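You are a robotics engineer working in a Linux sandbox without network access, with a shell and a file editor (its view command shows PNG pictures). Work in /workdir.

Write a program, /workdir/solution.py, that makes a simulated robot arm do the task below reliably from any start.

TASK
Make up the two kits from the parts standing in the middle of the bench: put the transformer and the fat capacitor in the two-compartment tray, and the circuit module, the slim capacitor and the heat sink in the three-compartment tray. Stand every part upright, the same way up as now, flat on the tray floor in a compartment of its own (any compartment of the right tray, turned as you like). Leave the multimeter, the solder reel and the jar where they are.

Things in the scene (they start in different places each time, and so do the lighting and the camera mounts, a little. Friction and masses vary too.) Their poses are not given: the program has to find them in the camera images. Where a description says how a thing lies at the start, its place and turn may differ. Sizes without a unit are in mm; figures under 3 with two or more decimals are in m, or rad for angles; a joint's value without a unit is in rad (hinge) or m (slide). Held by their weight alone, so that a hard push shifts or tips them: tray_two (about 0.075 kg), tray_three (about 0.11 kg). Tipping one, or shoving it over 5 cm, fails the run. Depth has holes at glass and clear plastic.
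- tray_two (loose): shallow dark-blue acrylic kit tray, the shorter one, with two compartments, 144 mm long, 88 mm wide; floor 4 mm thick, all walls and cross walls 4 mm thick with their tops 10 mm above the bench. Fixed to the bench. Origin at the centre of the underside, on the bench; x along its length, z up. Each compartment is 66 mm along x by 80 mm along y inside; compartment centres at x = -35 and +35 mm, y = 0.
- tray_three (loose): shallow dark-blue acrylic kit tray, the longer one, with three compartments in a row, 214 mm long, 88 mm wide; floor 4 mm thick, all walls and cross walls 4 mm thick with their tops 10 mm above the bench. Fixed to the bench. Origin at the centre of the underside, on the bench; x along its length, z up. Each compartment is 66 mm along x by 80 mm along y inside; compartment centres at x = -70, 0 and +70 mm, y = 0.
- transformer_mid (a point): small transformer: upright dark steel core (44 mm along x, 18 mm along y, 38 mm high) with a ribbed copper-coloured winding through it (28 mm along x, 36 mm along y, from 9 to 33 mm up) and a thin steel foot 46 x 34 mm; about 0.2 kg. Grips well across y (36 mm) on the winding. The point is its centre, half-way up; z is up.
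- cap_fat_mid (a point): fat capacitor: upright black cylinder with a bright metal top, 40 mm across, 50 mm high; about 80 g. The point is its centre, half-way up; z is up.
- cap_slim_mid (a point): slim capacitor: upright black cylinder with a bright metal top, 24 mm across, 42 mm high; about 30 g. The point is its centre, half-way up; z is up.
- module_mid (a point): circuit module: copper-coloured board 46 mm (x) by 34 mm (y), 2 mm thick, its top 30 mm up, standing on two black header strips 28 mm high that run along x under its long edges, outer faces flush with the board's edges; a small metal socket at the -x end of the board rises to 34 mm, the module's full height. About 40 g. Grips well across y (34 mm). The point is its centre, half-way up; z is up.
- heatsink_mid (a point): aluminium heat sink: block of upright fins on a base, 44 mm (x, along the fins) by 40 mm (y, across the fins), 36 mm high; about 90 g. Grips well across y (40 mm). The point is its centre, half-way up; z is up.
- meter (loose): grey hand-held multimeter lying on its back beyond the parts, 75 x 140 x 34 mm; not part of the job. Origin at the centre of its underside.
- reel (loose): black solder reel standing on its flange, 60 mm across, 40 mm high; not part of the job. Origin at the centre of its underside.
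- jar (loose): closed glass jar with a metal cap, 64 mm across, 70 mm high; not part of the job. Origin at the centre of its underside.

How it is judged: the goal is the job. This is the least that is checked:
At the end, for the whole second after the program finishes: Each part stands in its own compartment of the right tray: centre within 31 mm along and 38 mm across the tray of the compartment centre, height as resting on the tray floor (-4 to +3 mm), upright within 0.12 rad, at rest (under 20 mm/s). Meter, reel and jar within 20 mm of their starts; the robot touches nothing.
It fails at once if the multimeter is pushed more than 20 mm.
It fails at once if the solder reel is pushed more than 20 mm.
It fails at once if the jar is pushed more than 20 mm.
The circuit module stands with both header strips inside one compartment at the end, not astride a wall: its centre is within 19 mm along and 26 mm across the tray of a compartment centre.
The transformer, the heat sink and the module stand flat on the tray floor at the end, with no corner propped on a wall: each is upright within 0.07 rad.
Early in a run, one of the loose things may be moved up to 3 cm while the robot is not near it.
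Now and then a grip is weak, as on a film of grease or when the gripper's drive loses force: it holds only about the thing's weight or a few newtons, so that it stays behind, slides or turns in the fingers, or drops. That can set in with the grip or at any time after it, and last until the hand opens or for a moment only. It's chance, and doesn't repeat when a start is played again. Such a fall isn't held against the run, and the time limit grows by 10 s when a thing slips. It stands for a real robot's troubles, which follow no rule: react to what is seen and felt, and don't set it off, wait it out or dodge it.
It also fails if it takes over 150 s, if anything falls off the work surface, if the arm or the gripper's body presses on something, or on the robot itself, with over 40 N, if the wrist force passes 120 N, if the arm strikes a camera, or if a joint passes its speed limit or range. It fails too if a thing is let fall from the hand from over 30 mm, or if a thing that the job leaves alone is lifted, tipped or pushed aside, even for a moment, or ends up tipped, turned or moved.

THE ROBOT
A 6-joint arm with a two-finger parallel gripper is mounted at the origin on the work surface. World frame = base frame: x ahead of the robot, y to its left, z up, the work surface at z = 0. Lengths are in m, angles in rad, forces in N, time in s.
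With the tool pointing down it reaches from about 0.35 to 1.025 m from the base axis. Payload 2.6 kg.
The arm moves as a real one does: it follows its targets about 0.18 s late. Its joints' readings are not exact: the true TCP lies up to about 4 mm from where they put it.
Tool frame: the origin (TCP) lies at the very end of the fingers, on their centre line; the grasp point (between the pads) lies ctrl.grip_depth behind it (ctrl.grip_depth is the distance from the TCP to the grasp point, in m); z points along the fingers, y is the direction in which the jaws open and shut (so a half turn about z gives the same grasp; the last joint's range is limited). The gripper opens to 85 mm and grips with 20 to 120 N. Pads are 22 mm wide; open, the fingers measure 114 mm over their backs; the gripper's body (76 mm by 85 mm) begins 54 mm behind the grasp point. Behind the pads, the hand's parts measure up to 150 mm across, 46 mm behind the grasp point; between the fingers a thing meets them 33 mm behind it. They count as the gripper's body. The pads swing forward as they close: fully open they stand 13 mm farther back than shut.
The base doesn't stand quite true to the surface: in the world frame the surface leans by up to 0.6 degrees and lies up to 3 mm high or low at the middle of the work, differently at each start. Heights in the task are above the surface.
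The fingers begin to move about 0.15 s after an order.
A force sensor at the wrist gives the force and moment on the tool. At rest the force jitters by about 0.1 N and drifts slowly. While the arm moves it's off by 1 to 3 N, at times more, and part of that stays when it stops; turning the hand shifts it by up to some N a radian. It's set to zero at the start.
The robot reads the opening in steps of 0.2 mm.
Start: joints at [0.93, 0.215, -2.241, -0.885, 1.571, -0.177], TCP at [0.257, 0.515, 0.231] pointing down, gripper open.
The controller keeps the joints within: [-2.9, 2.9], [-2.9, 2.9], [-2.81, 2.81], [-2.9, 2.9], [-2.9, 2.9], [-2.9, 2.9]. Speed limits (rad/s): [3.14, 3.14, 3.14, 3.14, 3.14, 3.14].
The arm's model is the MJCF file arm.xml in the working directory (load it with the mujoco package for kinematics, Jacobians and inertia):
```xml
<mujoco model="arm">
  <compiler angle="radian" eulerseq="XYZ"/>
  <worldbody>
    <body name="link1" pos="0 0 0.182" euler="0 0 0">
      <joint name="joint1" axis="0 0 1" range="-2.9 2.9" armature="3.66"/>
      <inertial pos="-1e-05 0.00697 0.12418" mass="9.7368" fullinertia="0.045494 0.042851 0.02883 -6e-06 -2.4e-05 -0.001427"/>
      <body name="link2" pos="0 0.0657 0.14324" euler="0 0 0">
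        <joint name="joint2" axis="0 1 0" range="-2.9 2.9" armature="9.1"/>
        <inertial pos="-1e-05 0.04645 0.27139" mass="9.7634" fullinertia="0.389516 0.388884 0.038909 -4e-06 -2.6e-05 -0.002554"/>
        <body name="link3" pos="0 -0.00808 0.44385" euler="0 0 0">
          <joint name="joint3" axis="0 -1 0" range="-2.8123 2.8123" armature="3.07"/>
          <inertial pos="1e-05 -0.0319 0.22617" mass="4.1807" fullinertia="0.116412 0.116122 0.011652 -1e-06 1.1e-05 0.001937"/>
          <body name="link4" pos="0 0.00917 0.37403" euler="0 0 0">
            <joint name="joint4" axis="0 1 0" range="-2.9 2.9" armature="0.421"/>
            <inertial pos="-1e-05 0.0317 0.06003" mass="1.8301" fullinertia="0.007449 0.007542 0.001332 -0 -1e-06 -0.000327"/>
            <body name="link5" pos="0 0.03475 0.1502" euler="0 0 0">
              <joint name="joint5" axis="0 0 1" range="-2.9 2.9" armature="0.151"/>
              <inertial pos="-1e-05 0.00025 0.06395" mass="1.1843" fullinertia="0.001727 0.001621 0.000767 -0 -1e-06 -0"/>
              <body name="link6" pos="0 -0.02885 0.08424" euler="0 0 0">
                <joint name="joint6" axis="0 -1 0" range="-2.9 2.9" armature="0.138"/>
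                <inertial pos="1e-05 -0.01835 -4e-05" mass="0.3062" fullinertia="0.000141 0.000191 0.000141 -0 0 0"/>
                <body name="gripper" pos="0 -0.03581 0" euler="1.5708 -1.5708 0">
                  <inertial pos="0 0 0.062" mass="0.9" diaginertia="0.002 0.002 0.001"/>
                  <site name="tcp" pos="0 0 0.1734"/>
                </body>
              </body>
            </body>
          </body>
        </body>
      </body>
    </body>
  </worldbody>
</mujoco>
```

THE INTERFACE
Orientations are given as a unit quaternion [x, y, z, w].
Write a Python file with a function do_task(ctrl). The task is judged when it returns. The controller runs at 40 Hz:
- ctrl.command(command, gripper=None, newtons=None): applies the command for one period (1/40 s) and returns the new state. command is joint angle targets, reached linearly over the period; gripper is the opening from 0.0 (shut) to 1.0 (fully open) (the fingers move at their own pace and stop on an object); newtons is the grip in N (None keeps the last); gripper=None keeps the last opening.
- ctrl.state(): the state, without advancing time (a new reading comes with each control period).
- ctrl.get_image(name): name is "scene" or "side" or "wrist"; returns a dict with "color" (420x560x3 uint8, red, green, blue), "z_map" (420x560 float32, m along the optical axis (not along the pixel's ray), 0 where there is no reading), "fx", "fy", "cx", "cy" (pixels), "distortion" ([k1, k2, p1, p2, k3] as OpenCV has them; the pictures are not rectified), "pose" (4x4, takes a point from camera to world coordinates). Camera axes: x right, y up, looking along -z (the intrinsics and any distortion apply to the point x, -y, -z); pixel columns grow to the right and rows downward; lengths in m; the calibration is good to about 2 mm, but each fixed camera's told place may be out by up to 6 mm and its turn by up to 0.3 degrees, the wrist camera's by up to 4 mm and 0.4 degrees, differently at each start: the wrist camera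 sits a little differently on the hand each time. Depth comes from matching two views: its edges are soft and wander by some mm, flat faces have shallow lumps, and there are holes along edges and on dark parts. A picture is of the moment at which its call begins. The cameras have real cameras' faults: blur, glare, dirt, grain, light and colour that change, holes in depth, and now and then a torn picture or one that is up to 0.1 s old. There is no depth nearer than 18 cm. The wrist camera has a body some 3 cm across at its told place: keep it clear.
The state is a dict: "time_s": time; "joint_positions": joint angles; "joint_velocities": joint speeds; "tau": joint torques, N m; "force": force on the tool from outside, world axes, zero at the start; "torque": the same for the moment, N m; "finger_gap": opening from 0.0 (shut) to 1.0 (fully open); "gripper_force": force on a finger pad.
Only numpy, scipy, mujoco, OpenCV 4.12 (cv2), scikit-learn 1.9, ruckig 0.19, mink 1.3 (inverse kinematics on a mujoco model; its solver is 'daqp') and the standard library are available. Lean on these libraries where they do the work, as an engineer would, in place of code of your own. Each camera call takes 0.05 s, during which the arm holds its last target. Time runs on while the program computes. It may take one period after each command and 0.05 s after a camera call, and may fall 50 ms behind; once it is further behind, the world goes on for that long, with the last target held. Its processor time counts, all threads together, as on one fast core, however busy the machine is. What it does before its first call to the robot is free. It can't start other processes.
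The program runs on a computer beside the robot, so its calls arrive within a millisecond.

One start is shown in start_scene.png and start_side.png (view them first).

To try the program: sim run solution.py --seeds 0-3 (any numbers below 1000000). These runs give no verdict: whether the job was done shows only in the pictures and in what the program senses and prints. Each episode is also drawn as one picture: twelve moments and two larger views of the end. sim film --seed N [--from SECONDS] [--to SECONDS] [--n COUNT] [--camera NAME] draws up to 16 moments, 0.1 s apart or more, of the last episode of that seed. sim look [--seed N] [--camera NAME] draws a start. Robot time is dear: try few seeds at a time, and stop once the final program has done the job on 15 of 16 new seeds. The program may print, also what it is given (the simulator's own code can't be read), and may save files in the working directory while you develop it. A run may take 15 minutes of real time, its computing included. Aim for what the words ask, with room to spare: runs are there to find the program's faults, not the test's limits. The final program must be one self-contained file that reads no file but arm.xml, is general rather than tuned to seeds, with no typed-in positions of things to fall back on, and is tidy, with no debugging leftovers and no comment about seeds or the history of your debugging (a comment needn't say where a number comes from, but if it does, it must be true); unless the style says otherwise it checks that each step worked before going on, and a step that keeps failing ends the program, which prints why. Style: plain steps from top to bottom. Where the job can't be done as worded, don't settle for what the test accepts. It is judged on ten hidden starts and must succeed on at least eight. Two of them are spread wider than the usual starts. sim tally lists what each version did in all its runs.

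View /workdir/start_scene.png

View /workdir/start_side.png

```bash
cd /workdir; ls -la; cat arm.xml | head -5; sim --help; nproc; which python python3
```

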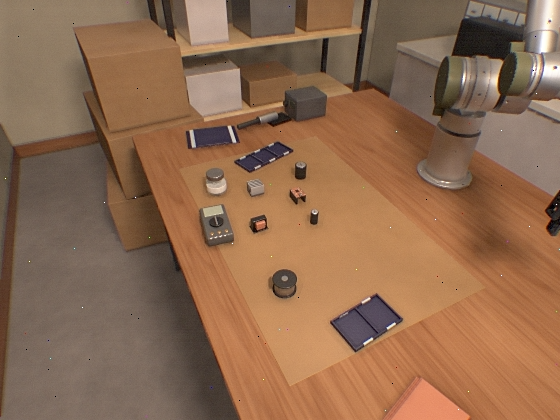

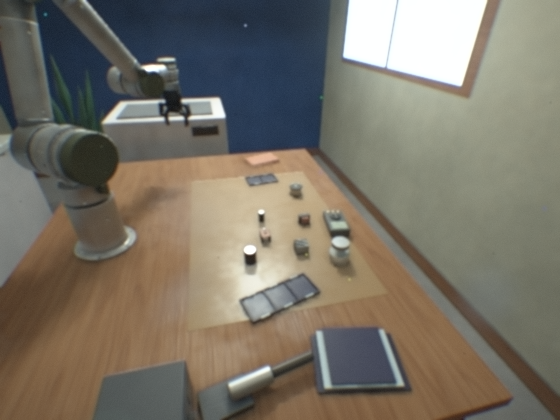

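```text
total 620
drwxr-xr-x  3 agent agent   4096 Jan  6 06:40 .
drwxr-xr-x 23 root  root    4096 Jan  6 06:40 ..
-rw-r--r--  1 agent agent   2092 Jan  1  1970 arm.xml
drwxr-xr-x  2 agent agent   4096 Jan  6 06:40 pics
-rw-r--r--  1 agent agent 336417 Jan  1  1970 start_scene.png
-rw-r--r--  1 agent agent 275296 Jan  1  1970 start_side.png
<mujoco model="arm">
  <compiler angle="radian" eulerseq="XYZ"/>
  <worldbody>
    <body name="link1" pos="0 0 0.182" euler="0 0 0">
      <joint name="joint1" axis="0 0 1" range="-2.9 2.9" armature="3.66"/>
usage: sim [-h] {run,look,film,tally} ...

positional arguments:
  {run,look,film,tally}

options:
  -h, --help            show this help message and exit
4
/bin/python
/bin/python3
```

```bash
cd /workdir; sim run -h; sim look -h; sim film -h; ls pics; for s in 1 2 3 4; do sim look --seed $s; done; sim look --seed 0 --camera wrist; ls pics
```

```text
usage: sim run [-h] [--seeds SEEDS] [--film] program

positional arguments:
  program

options:
  -h, --help     show this help message and exit
  --seeds SEEDS
  --film
usage: sim look [-h] [--seed SEED] [--camera CAMERA]

options:
  -h, --help       show this help message and exit
  --seed SEED
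  --camera CAMERA
usage: sim film [-h] [--seed SEED] [--from START] [--to STOP] [--n N]
                [--camera CAMERA]

options:
  -h, --help       show this help message and exit
  --seed SEED
  --from START
  --to STOP
  --n N
  --camera CAMERA
picture: /workdir/pics/look_1.png
picture: /workdir/pics/look_2.png
picture: /workdir/pics/look_3.png
picture: /workdir/pics/look_4.png
picture: /workdir/pics/look_5.png
look_1.png
look_2.png
look_3.png
look_4.png
look_5.png
```

```bash
cd /workdir; python -c "
import cv2,numpy as np
im=[cv2.imread(f'pics/look_{i}.png') for i in range(1,6)]
print([i.shape for i in im])
cv2.imwrite('m.png',np.vstack([np.hstack(im[:2]),np.hstack(im[2:4])]))"
```

View /workdir/m.png

View /workdir/pics/look_5.png

```text
[(420, 560, 3), (420, 560, 3), (420, 560, 3), (420, 560, 3), (420, 560, 3)]
```

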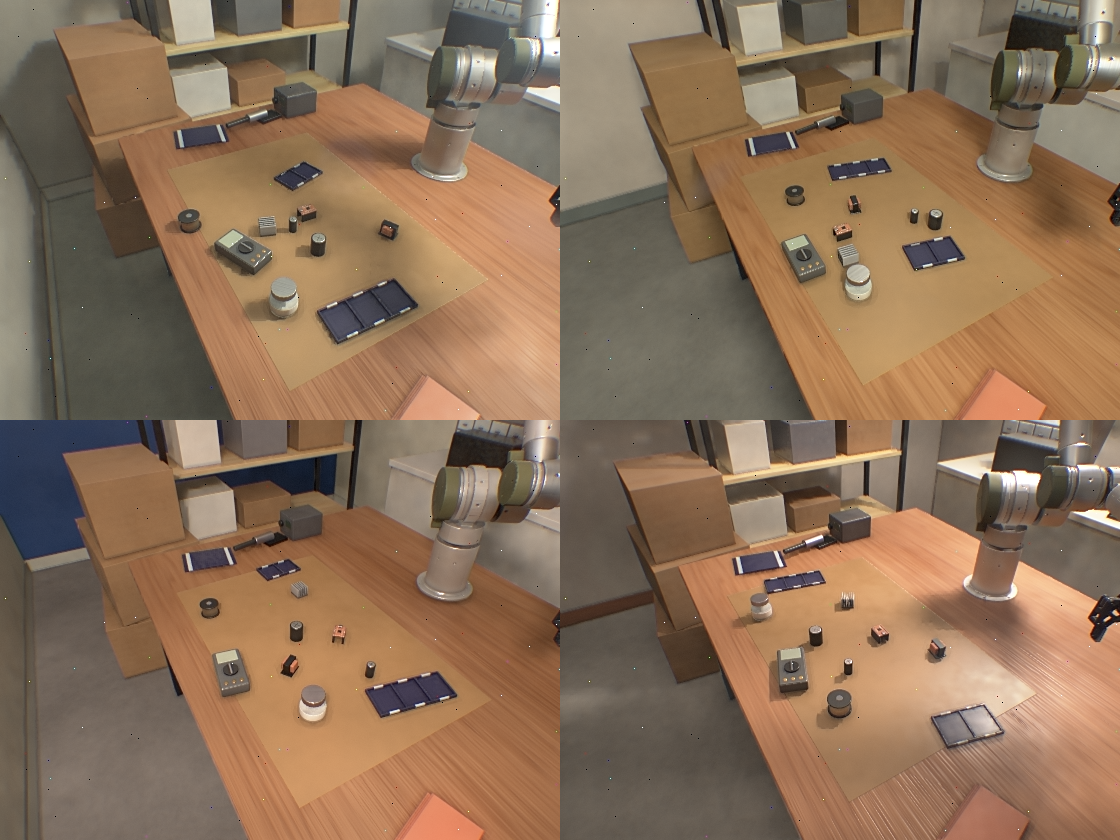

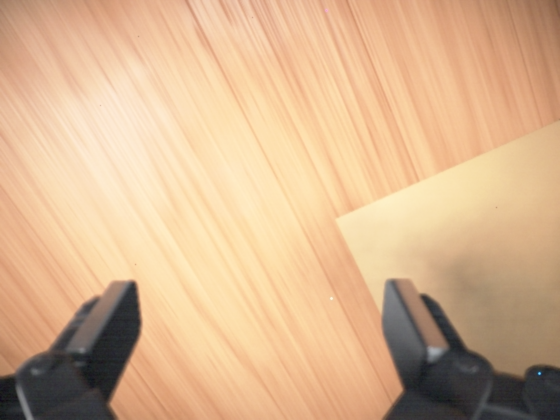

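```bash
cd /workdir; mkdir -p data; cat > probe.py <<'E'
import numpy as np, pickle, mujoco
def do_task(ctrl):
    np.set_printoptions(precision=4,suppress=True)
    m=mujoco.MjModel.from_xml_path('arm.xml'); d=mujoco.MjData(m)
    s=ctrl.state(); print(s, ctrl.grip_depth, [a for a in dir(ctrl) if a[0]!='_'])
    d.qpos[:]=s['joint_positions']; mujoco.mj_forward(m,d)
    T=np.eye(4); T[:3,:3]=d.site_xmat[0].reshape(3,3); T[:3,3]=d.site_xpos[0]; print(T)
    out={}
    for n in ('scene','side','wrist'):
        im=ctrl.get_image(n); out[n]=im
        print(n,{k:v for k,v in im.items() if k not in('color','z_map')})
    print(np.linalg.inv(T)@im['pose'])
    pickle.dump(out,open('data/p0.pkl','wb'))
E
sim run probe.py --seeds 0
```

```text
seed 0: ran (1.45 s)
  peaks (forces smoothed over 0.04 s; joint_speed as a share of its limit): {'wrist_N': 0.06, 'joint_speed': 0.0}
  printed:
    {'time_s': 0.0, 'joint_positions': array([ 0.9305,  0.215 , -2.241 , -0.8805,  1.5708, -0.1775]), 'joint_velocities': array([ 0.0028, -0.0014, -0.0028, -0.0018, -0.0023,  0.    ]), 'tau': array([ -0.2722, -57.4902,  31.2185,  -6.6163,  -0.0069,   0.0105]), 'force': array([0., 0., 0.]), 'torque': array([-0.0001, -0.0008,  0.0005]), 'gripper_force': 0.0, 'finger_gap': 0.9987470725995315} 0.0187 ['MotionError', 'command', 'get_image', 'grip_depth', 'state']
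    [[ 0.4464  0.8948 -0.0029  0.256 ]
     [ 0.8948 -0.4464 -0.0038  0.5136]
     [-0.0047 -0.0009 -1.      0.2302]
     [ 0.      0.      0.      1.    ]]
    scene {'fx': 377.475, 'fy': 377.06666666666666, 'cx': 287.94083333333333, 'cy': 210.02499999999998, 'distortion': array([-0.0546,  0.0641,  0.0003, -0.    , -0.0207]), 'pose': array([[-0.8833, -0.2962,  0.3633,  1.0018],
           [ 0.4686, -0.5764,  0.6695,  0.7289],
           [ 0.0111,  0.7616,  0.6479,  0.7545],
           [ 0.    ,  0.    ,  0.    ,  1.    ]])}
    side {'fx': 305.6666666666667, 'fy': 305.6666666666667, 'cx': 282.9066666666667, 'cy': 213.0, 'distortion': array([0., 0., 0., 0., 0.]), 'pose': array([[ 0.9777,  0.1025, -0.1835,  0.4106],
           [-0.21  ,  0.5025, -0.8386, -0.9788],
           [ 0.0063,  0.8585,  0.5129,  0.635 ],
           [ 0.    ,  0.    ,  0.    ,  1.    ]])}
    wrist {'fx': 425.91499999999996, 'fy': 425.91499999999996, 'cx': 276.805, 'cy': 189.98749999999998, 'distortion': array([0., 0., 0., 0., 0.]), 'pose': array([[ 0.8951,  0.4219,  0.1445,  0.2985],
           [-0.446 ,  0.8469,  0.2898,  0.5852],
           [-0.0001, -0.3238,  0.9461,  0.3726],
           [ 0.    ,  0.    ,  0.    ,  1.    ]])}
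    [[ 0.0005  0.9476  0.3193  0.0824]
     [ 1.     -0.0002 -0.0009  0.006 ]
     [-0.0008  0.3193 -0.9476 -0.1428]
     [ 0.      0.      0.      1.    ]]
1 run
```

```bash
cd /workdir; cat > probe.py <<'E'
import numpy as np, pickle, mujoco, mink, time, glob
from ruckig import Ruckig, InputParameter, Trajectory
m=mujoco.MjModel.from_xml_path('arm.xml'); cfg=mink.Configuration(m)
task=mink.FrameTask('tcp','site',1.0,1.0,lm_damping=1e-3)
def fk(q):
    cfg.update(q); return cfg.get_transform_frame_to_world('tcp','site').as_matrix()
def ik(p,yaw,q,tilt=0):
    c,s=np.cos(yaw),np.sin(yaw)
    R=np.array([[c,s,0],[s,-c,0],[0,0,-1.]])
    ct,st=np.cos(tilt),np.sin(tilt)
    R=R@np.array([[ct,0,st],[0,1,0],[-st,0,ct]])
    task.set_target(mink.SE3.from_rotation_and_translation(mink.SO3.from_matrix(R),np.array(p,float)))
    cfg.update(q)
    for i in range(60):
        v=mink.solve_ik(cfg,[task],1.0,'daqp',damping=1e-6)
        v*=min(1,0.3/np.abs(v).max()); cfg.integrate_inplace(v,1.0)
        if np.abs(v).max()<1e-5:break
    return cfg.q.copy()
def do_task(ctrl):
    np.set_printoptions(precision=4,suppress=True)
    q=ctrl.state()['joint_positions']; out=[]
    def snap(n):
        im=ctrl.get_image(n); im['name']=n; im['T']=fk(ctrl.state()['joint_positions']); out.append(im)
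    snap('scene');snap('side')
    for p,yaw,tilt in [((.56,.28,.33),0,.2),((.56,0,.33),0,.2),((.56,-.28,.33),0,.2),((.6,-.1,.14),0,0),((.6,.1,.14),0,0),((.6,.1,.14),1.5,0),((.6,.1,.14),-1.5,0)]:
        q1=ik(p,yaw,q,tilt)
        inp=InputParameter(6); inp.current_position=list(q); inp.target_position=list(q1)
        inp.max_velocity=[1.2]*3+[2.]*3; inp.max_acceleration=[2.5]*3+[5.]*3; inp.max_jerk=[12.]*3+[30.]*3
        tr=Trajectory(6); Ruckig(6).calculate(inp,tr)
        for t in np.arange(.025,tr.duration+.025,.025): ctrl.command(np.array(tr.at_time(min(t,tr.duration))[0]))
        q=q1; e=[]
        for i in range(24):
            s=ctrl.command(q); e.append(np.linalg.norm(fk(s['joint_positions'])[:3,3]-p)*1e3)
        print(tr.duration,np.round(e[::3],1),fk(s['joint_positions'])[:3,3]-p,s['force'])
        snap('wrist')
    for g in (0.,1.):
        e=[]
        for i in range(44):
            s=ctrl.command(q,g,40); e.append((s['finger_gap'],s['gripper_force']))
        print(np.round(e[::3],2).T); snap('wrist')
    pickle.dump(out,open('data/s%d.pkl'%time.time(),'wb'))
E
sim run probe.py --seeds 1-4; ls data
```

```text
seed 1: ran (17.12 s)
  peaks (forces smoothed over 0.04 s; joint_speed as a share of its limit): {'wrist_N': 2.38, 'joint_speed': 0.64}
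  printed:
    1.214378829049952 [16.9  9.   5.2  3.6  2.6  1.9  1.4  1. ] [-0.0005  0.0004 -0.0005] [-0.9152 -0.1945 -0.1029]
    1.1478231689175165 [7.3 5.  3.3 2.  1.3 1.  0.7 0.5] [0.0002 0.0002 0.0003] [-0.5698  0.1151 -0.1543]
    1.104839187317104 [7.1 3.3 1.9 1.3 1.1 0.9 0.8 0.6] [0.0001 0.0004 0.0001] [-0.8133 -0.0455  0.0169]
    0.9965768089871341 [9.  4.5 3.1 2.6 2.1 1.6 1.2 0.9] [ 0.0002 -0.0005  0.0004] [-0.6618 -0.027   0.1654]
    0.9645598736420902 [6.9 2.7 1.4 1.  0.9 0.9 0.8 0.6] [ 0.0001 -0.0005  0.    ] [-0.8578 -0.1757 -0.2424]
    1.316666851171165 [0.3 0.4 0.3 0.3 0.3 0.3 0.4 0.3] [-0.0003 -0.     -0.0002] [0.4938 0.3899 0.123 ]
    2.0666666676809924 [0.3 0.4 0.3 0.3 0.3 0.4 0.3 0.4] [-0.0003 -0.     -0.0002] [-1.2245  0.8647  0.1334]
    [[1.   1.   0.97 0.86 0.73 0.6  0.47 0.33 0.19 0.05 0.   0.   0.   0.
      0.  ]
     [0.   0.   0.   0.   0.   0.   0.   0.   0.   0.   0.   0.   0.   0.
      0.  ]]
    [[0.   0.   0.03 0.16 0.29 0.42 0.55 0.68 0.81 0.92 1.   1.   1.   1.
      1.  ]
     [0.   0.   0.   0.   0.   0.   0.   0.   0.   0.   0.   0.   0.   0.
      0.  ]]
seed 2: ran (17.12 s)
  peaks (forces smoothed over 0.04 s; joint_speed as a share of its limit): {'wrist_N': 2.58, 'joint_speed': 0.64}
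  printed:
    1.2144079013162792 [19.5 11.4  6.8  4.5  3.2  2.2  1.5  1.1] [-0.0005  0.0004 -0.0005] [-0.5898 -0.4787 -0.9061]
    1.1478231689175027 [7.2 4.9 3.3 2.  1.3 1.  0.7 0.5] [0.0002 0.0002 0.0003] [-0.3248 -0.485  -0.3549]
    1.104839187317104 [7.2 3.4 1.9 1.4 1.1 1.  0.8 0.6] [0.0001 0.0004 0.0001] [-0.5249 -0.4826 -0.8112]
    0.9965768089871349 [9.  4.5 3.1 2.6 2.1 1.7 1.2 0.8] [ 0.0002 -0.0004  0.0004] [-0.2453 -0.4137 -0.476 ]
    0.9645598736420902 [6.9 2.7 1.4 1.  1.  0.9 0.8 0.6] [ 0.0001 -0.0005  0.    ] [-0.0548 -0.7069 -0.6414]
    1.3166668511711652 [0.3 0.3 0.3 0.3 0.3 0.3 0.3 0.3] [-0.0002 -0.     -0.0002] [ 0.1234 -0.187  -1.0313]
    2.066666667680993 [0.3 0.3 0.3 0.3 0.3 0.3 0.3 0.3] [-0.0002 -0.     -0.0002] [-0.2939 -0.2923 -0.8848]
    [[1.   1.   0.97 0.86 0.73 0.6  0.47 0.33 0.19 0.05 0.   0.   0.   0.
      0.  ]
     [0.   0.   0.   0.   0.   0.   0.   0.   0.   0.   0.   0.   0.   0.
      0.  ]]
    [[0.   0.   0.03 0.16 0.29 0.42 0.55 0.68 0.81 0.92 1.   1.   1.   1.
      1.  ]
     [0.   0.   0.   0.   0.   0.   0.   0.   0.   0.   0.   0.   0.   0.
      0.  ]]
seed 3: ran (17.12 s)
  peaks (forces smoothed over 0.04 s; joint_speed as a share of its limit): {'wrist_N': 2.42, 'joint_speed': 0.64}
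  printed:
    1.2142318187491632 [14.3  6.7  3.8  2.6  2.   1.5  1.1  0.8] [-0.0004  0.0004 -0.0003] [-0.1468 -0.3062 -0.2825]
    1.1478231689175162 [7.2 4.9 3.3 2.  1.3 0.9 0.7 0.5] [0.0002 0.0002 0.0003] [ 0.0523 -0.0681  0.0429]
    1.104839187317104 [7.2 3.4 1.9 1.4 1.1 1.  0.8 0.6] [0.0001 0.0005 0.0001] [-0.0795 -0.1772 -0.3294]
    0.9965768089871336 [9.1 4.5 3.1 2.6 2.1 1.7 1.2 0.9] [ 0.0002 -0.0005  0.0004] [ 0.2131 -0.3482 -0.3327]
    0.9645598736420901 [7.  2.7 1.4 1.  1.  0.9 0.8 0.6] [ 0.0001 -0.0005  0.    ] [-0.0861 -0.1781 -0.2269]
    1.3166668511711652 [0.3 0.3 0.3 0.3 0.3 0.3 0.3 0.3] [-0.0003 -0.     -0.0002] [-0.1425 -0.1724 -0.3177]
    2.066666667680993 [0.3 0.3 0.3 0.3 0.3 0.3 0.3 0.3] [-0.0003 -0.     -0.0002] [-0.3498 -0.6178 -0.2568]
    [[1.   1.   0.97 0.86 0.73 0.6  0.47 0.33 0.19 0.05 0.   0.   0.   0.
      0.  ]
     [0.   0.   0.   0.   0.   0.   0.   0.   0.   0.   0.   0.   0.   0.
      0.  ]]
    [[0.   0.   0.03 0.16 0.29 0.42 0.55 0.68 0.81 0.92 1.   1.   1.   1.
      1.  ]
     [0.   0.   0.   0.   0.   0.   0.   0.   0.   0.   0.   0.   0.   0.
      0.  ]]
seed 4: ran (17.12 s)
  peaks (forces smoothed over 0.04 s; joint_speed as a share of its limit): {'wrist_N': 2.56, 'joint_speed': 0.64}
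  printed:
    1.214446453933568 [19.4 11.4  6.8  4.5  3.1  2.2  1.5  1.1] [-0.0005  0.0004 -0.0006] [-0.12    0.3832 -0.7767]
    1.1478231689175014 [7.2 4.9 3.3 2.  1.3 0.9 0.7 0.5] [0.0002 0.0002 0.0003] [ 0.3248  0.3378 -0.6362]
    1.1048391873171042 [7.2 3.3 1.9 1.4 1.1 1.  0.8 0.6] [0.0001 0.0004 0.0001] [ 0.0035  0.4282 -0.8046]
    0.9965768089871341 [9.  4.5 3.1 2.6 2.1 1.7 1.2 0.8] [ 0.0002 -0.0005  0.0004] [ 0.127   0.0802 -0.5713]
    0.9645598736420901 [6.9 2.7 1.4 1.  1.  0.9 0.8 0.6] [ 0.0001 -0.0005  0.    ] [ 0.0947  0.2985 -0.664 ]
    1.316666851171165 [0.1 0.  0.4 0.3 0.3 0.3 0.3 0.3] [-0.0002 -0.     -0.0002] [ 0.0949 -0.3587 -0.8018]
    2.066666667680993 [0.3 0.3 0.3 0.3 0.3 0.3 0.3 0.3] [-0.0003 -0.     -0.0002] [ 0.8015  0.66   -0.6065]
    [[1.   1.   0.97 0.86 0.73 0.6  0.47 0.33 0.19 0.05 0.   0.   0.   0.
      0.  ]
     [0.   0.   0.   0.   0.   0.   0.   0.   0.   0.   0.   0.   0.   0.
      0.  ]]
    [[0.   0.   0.03 0.16 0.29 0.42 0.55 0.68 0.81 0.92 1.   1.   1.   1.
      1.  ]
     [0.   0.   0.   0.   0.   0.   0.   0.   0.   0.   0.   0.   0.   0.
      0.  ]]
seed 1 drawn, picture: /workdir/pics/film_5_1.png
seed 2 drawn, picture: /workdir/pics/film_5_2.png
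seed 3 drawn, picture: /workdir/pics/film_5_3.png
seed 4 drawn, picture: /workdir/pics/film_5_4.png
4 run
p0.pkl
s1799217757.pkl
s1799217758.pkl
s1799217759.pkl
```

```bash
cd /workdir; cat > view.py <<'E'
import pickle,glob,cv2,numpy as np
def cloud(im):
    v,u=np.mgrid[:420,:560]; z=im['z_map']
    P=np.stack([(u-im['cx'])/im['fx']*z,-(v-im['cy'])/im['fy']*z,-z],-1)
    return P@im['pose'][:3,:3].T+im['pose'][:3,3]
def pair(im):
    h=cloud(im)[...,2]; c=cv2.applyColorMap(np.clip((h+.01)/.07*255,0,255).astype(np.uint8),cv2.COLORMAP_TURBO); c[im['z_map']==0]=0
    return np.vstack([im['color'][...,::-1],c])
if __name__=='__main__':
  for k,f in enumerate(sorted(glob.glob('data/s*.pkl'))):
    o=pickle.load(open(f,'rb'))
    cv2.imwrite(f'v{k}.png',np.vstack([np.hstack([pair(i) for i in o[2:5]]),np.hstack([pair(i) for i in o[5:8]])]))
    print(np.round(np.linalg.inv(o[3]['T'])@o[3]['pose'],4), o[3]['fx'],o[3]['cx'],o[3]['distortion'])
E
python view.py
```

View /workdir/v0.png

View /workdir/v2.png

```text
[[ 6.000e-04  9.476e-01  3.193e-01  8.240e-02]
 [ 1.000e+00 -3.000e-04 -1.000e-03  5.900e-03]
 [-8.000e-04  3.193e-01 -9.476e-01 -1.428e-01]
 [ 0.000e+00  0.000e+00  0.000e+00  1.000e+00]] 425.91499999999996 276.805 [0. 0. 0. 0. 0.]
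[[ 6.000e-04  9.476e-01  3.193e-01  8.240e-02]
 [ 1.000e+00 -3.000e-04 -1.000e-03  5.900e-03]
 [-8.000e-04  3.193e-01 -9.476e-01 -1.428e-01]
 [ 0.000e+00  0.000e+00  0.000e+00  1.000e+00]] 425.91499999999996 276.805 [0. 0. 0. 0. 0.]
[[ 6.000e-04  9.476e-01  3.193e-01  8.240e-02]
 [ 1.000e+00 -3.000e-04 -1.000e-03  5.900e-03]
 [-8.000e-04  3.193e-01 -9.476e-01 -1.428e-01]
 [ 0.000e+00  0.000e+00  0.000e+00  1.000e+00]] 425.91499999999996 276.805 [0. 0. 0. 0. 0.]
```

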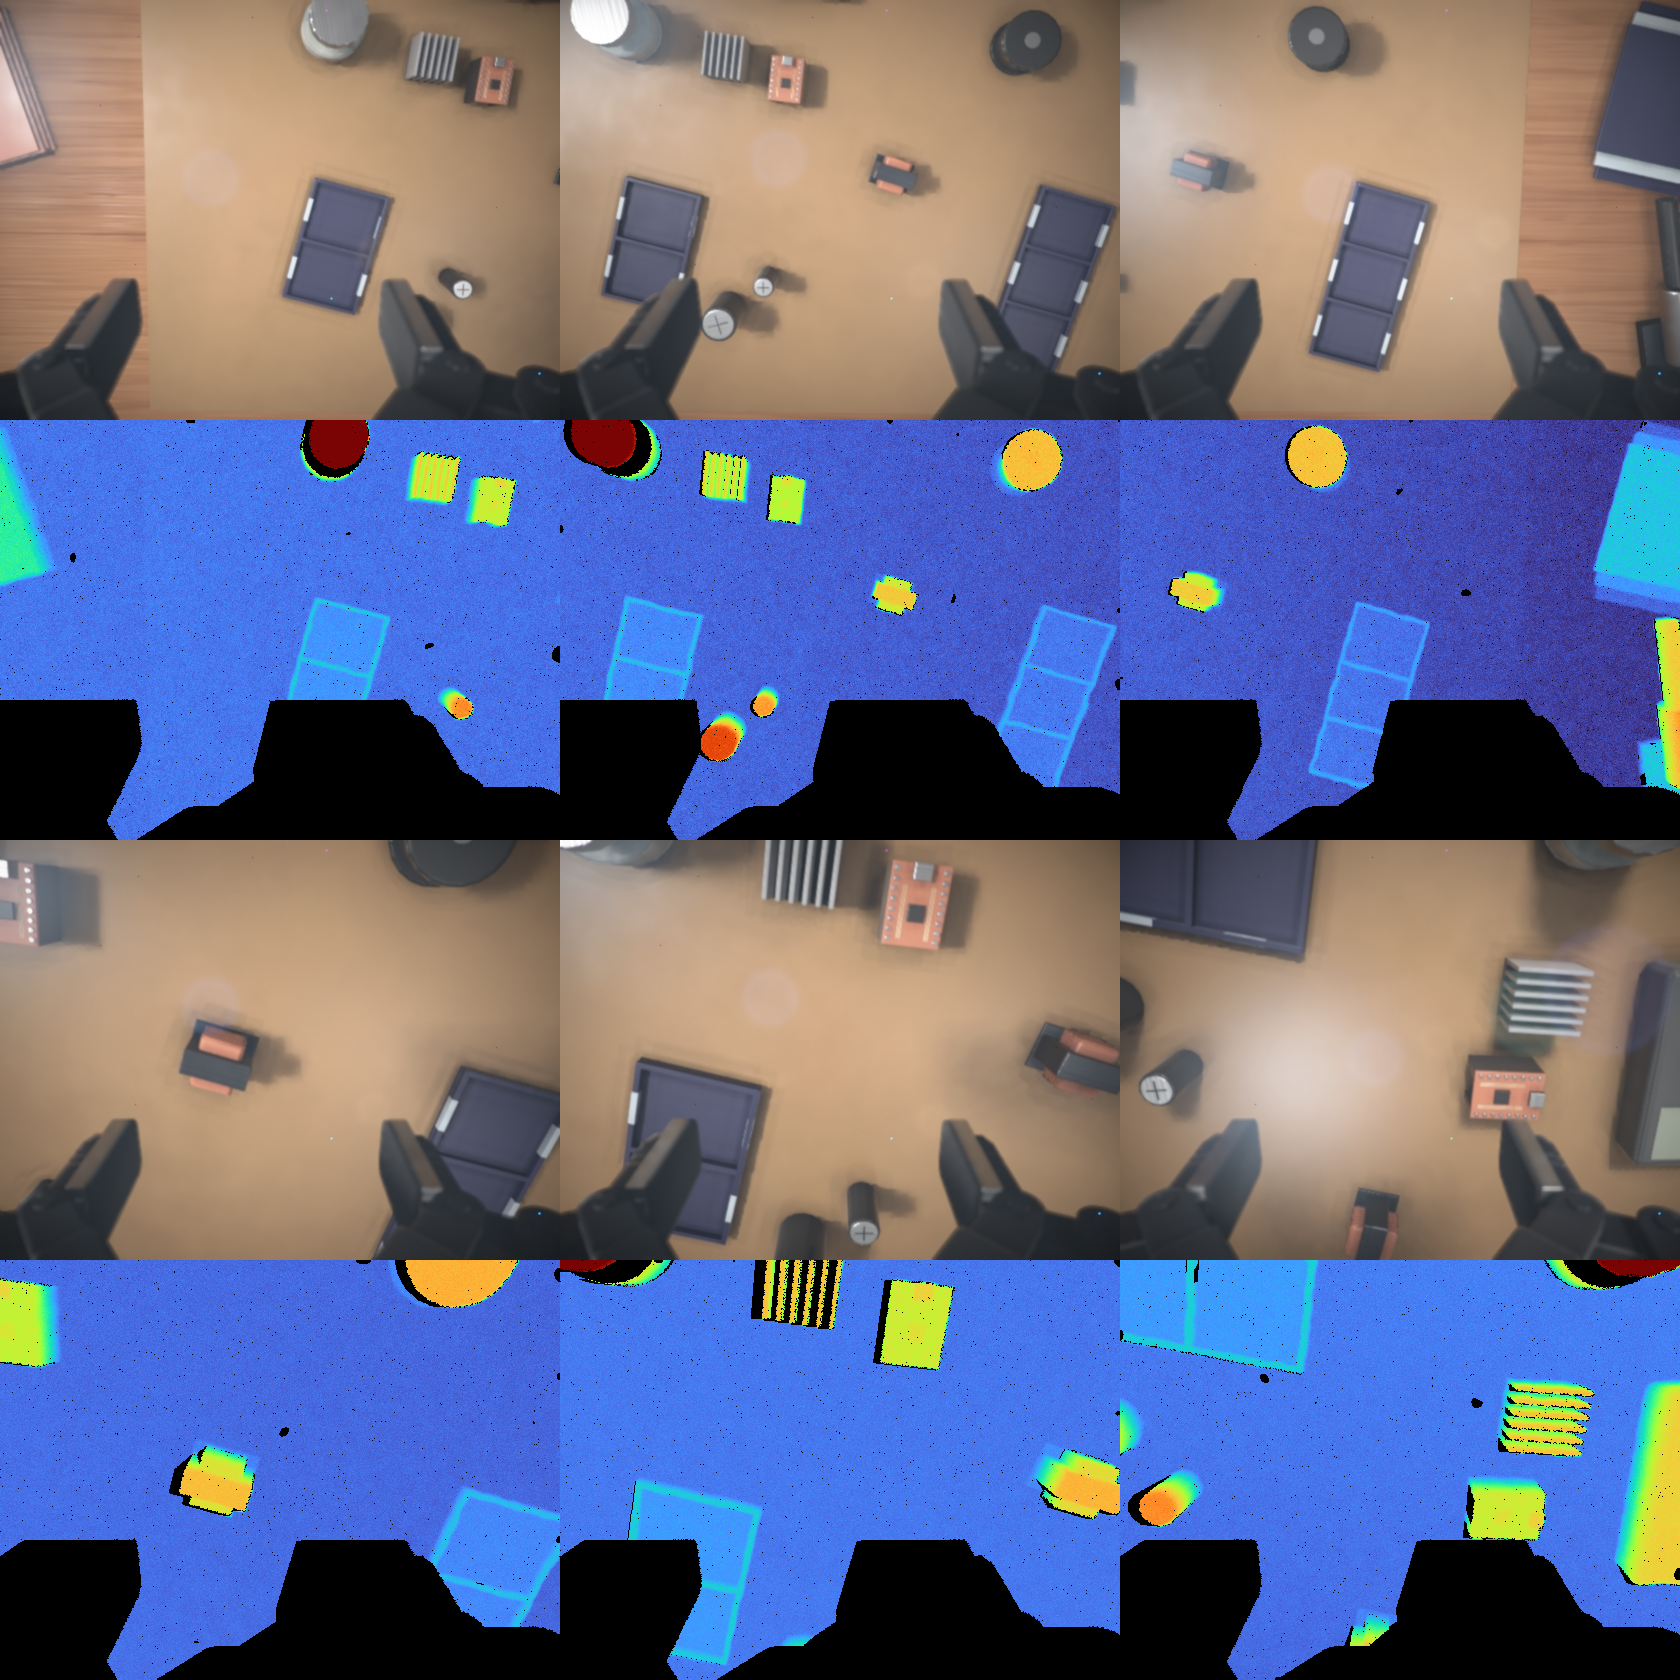

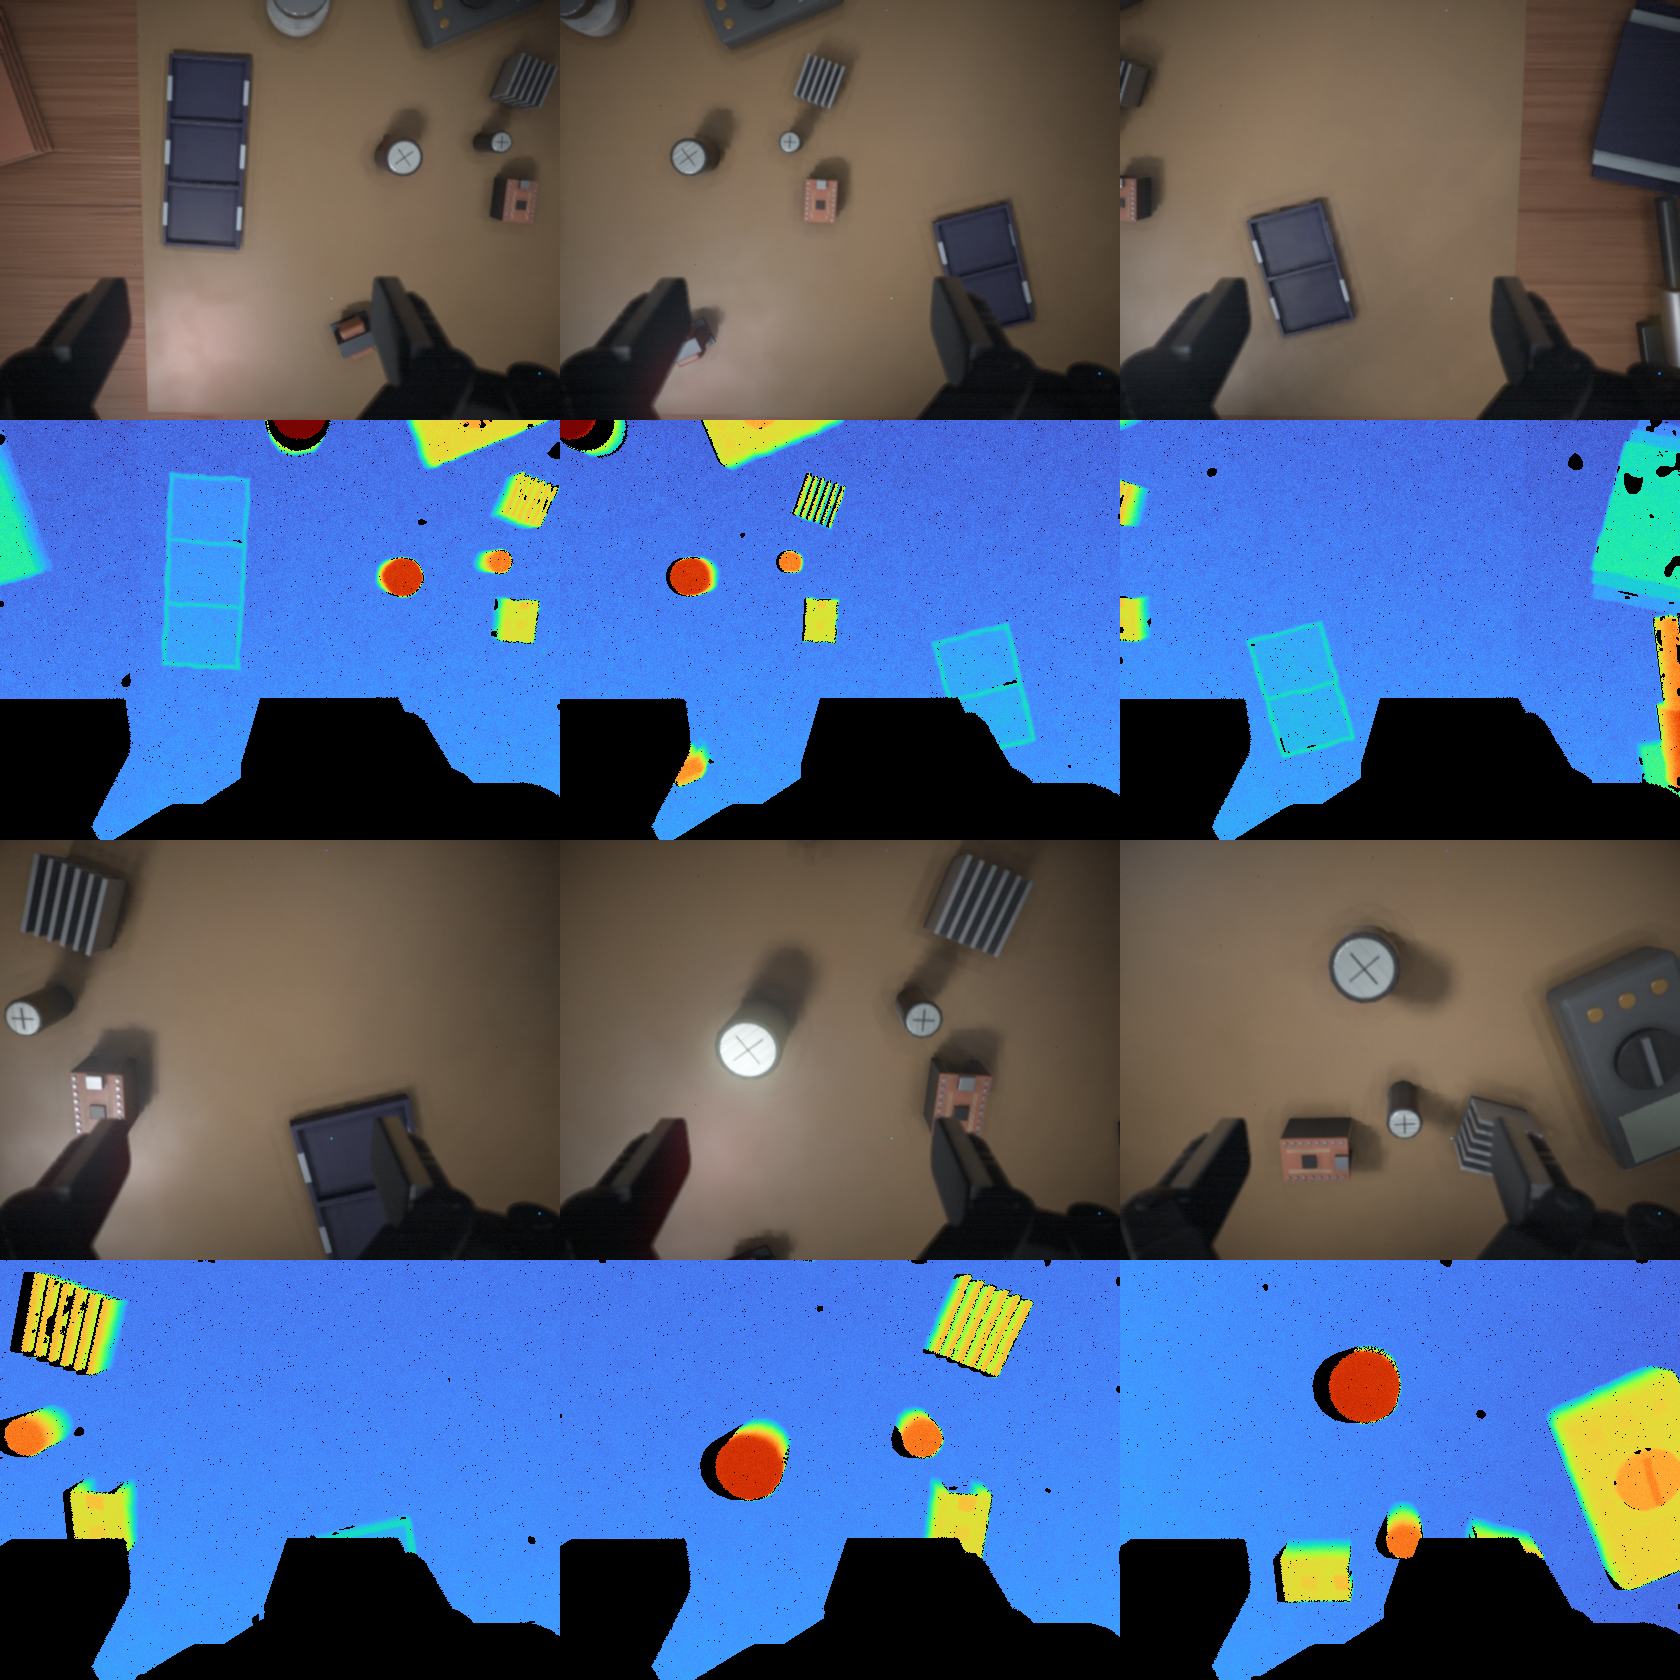

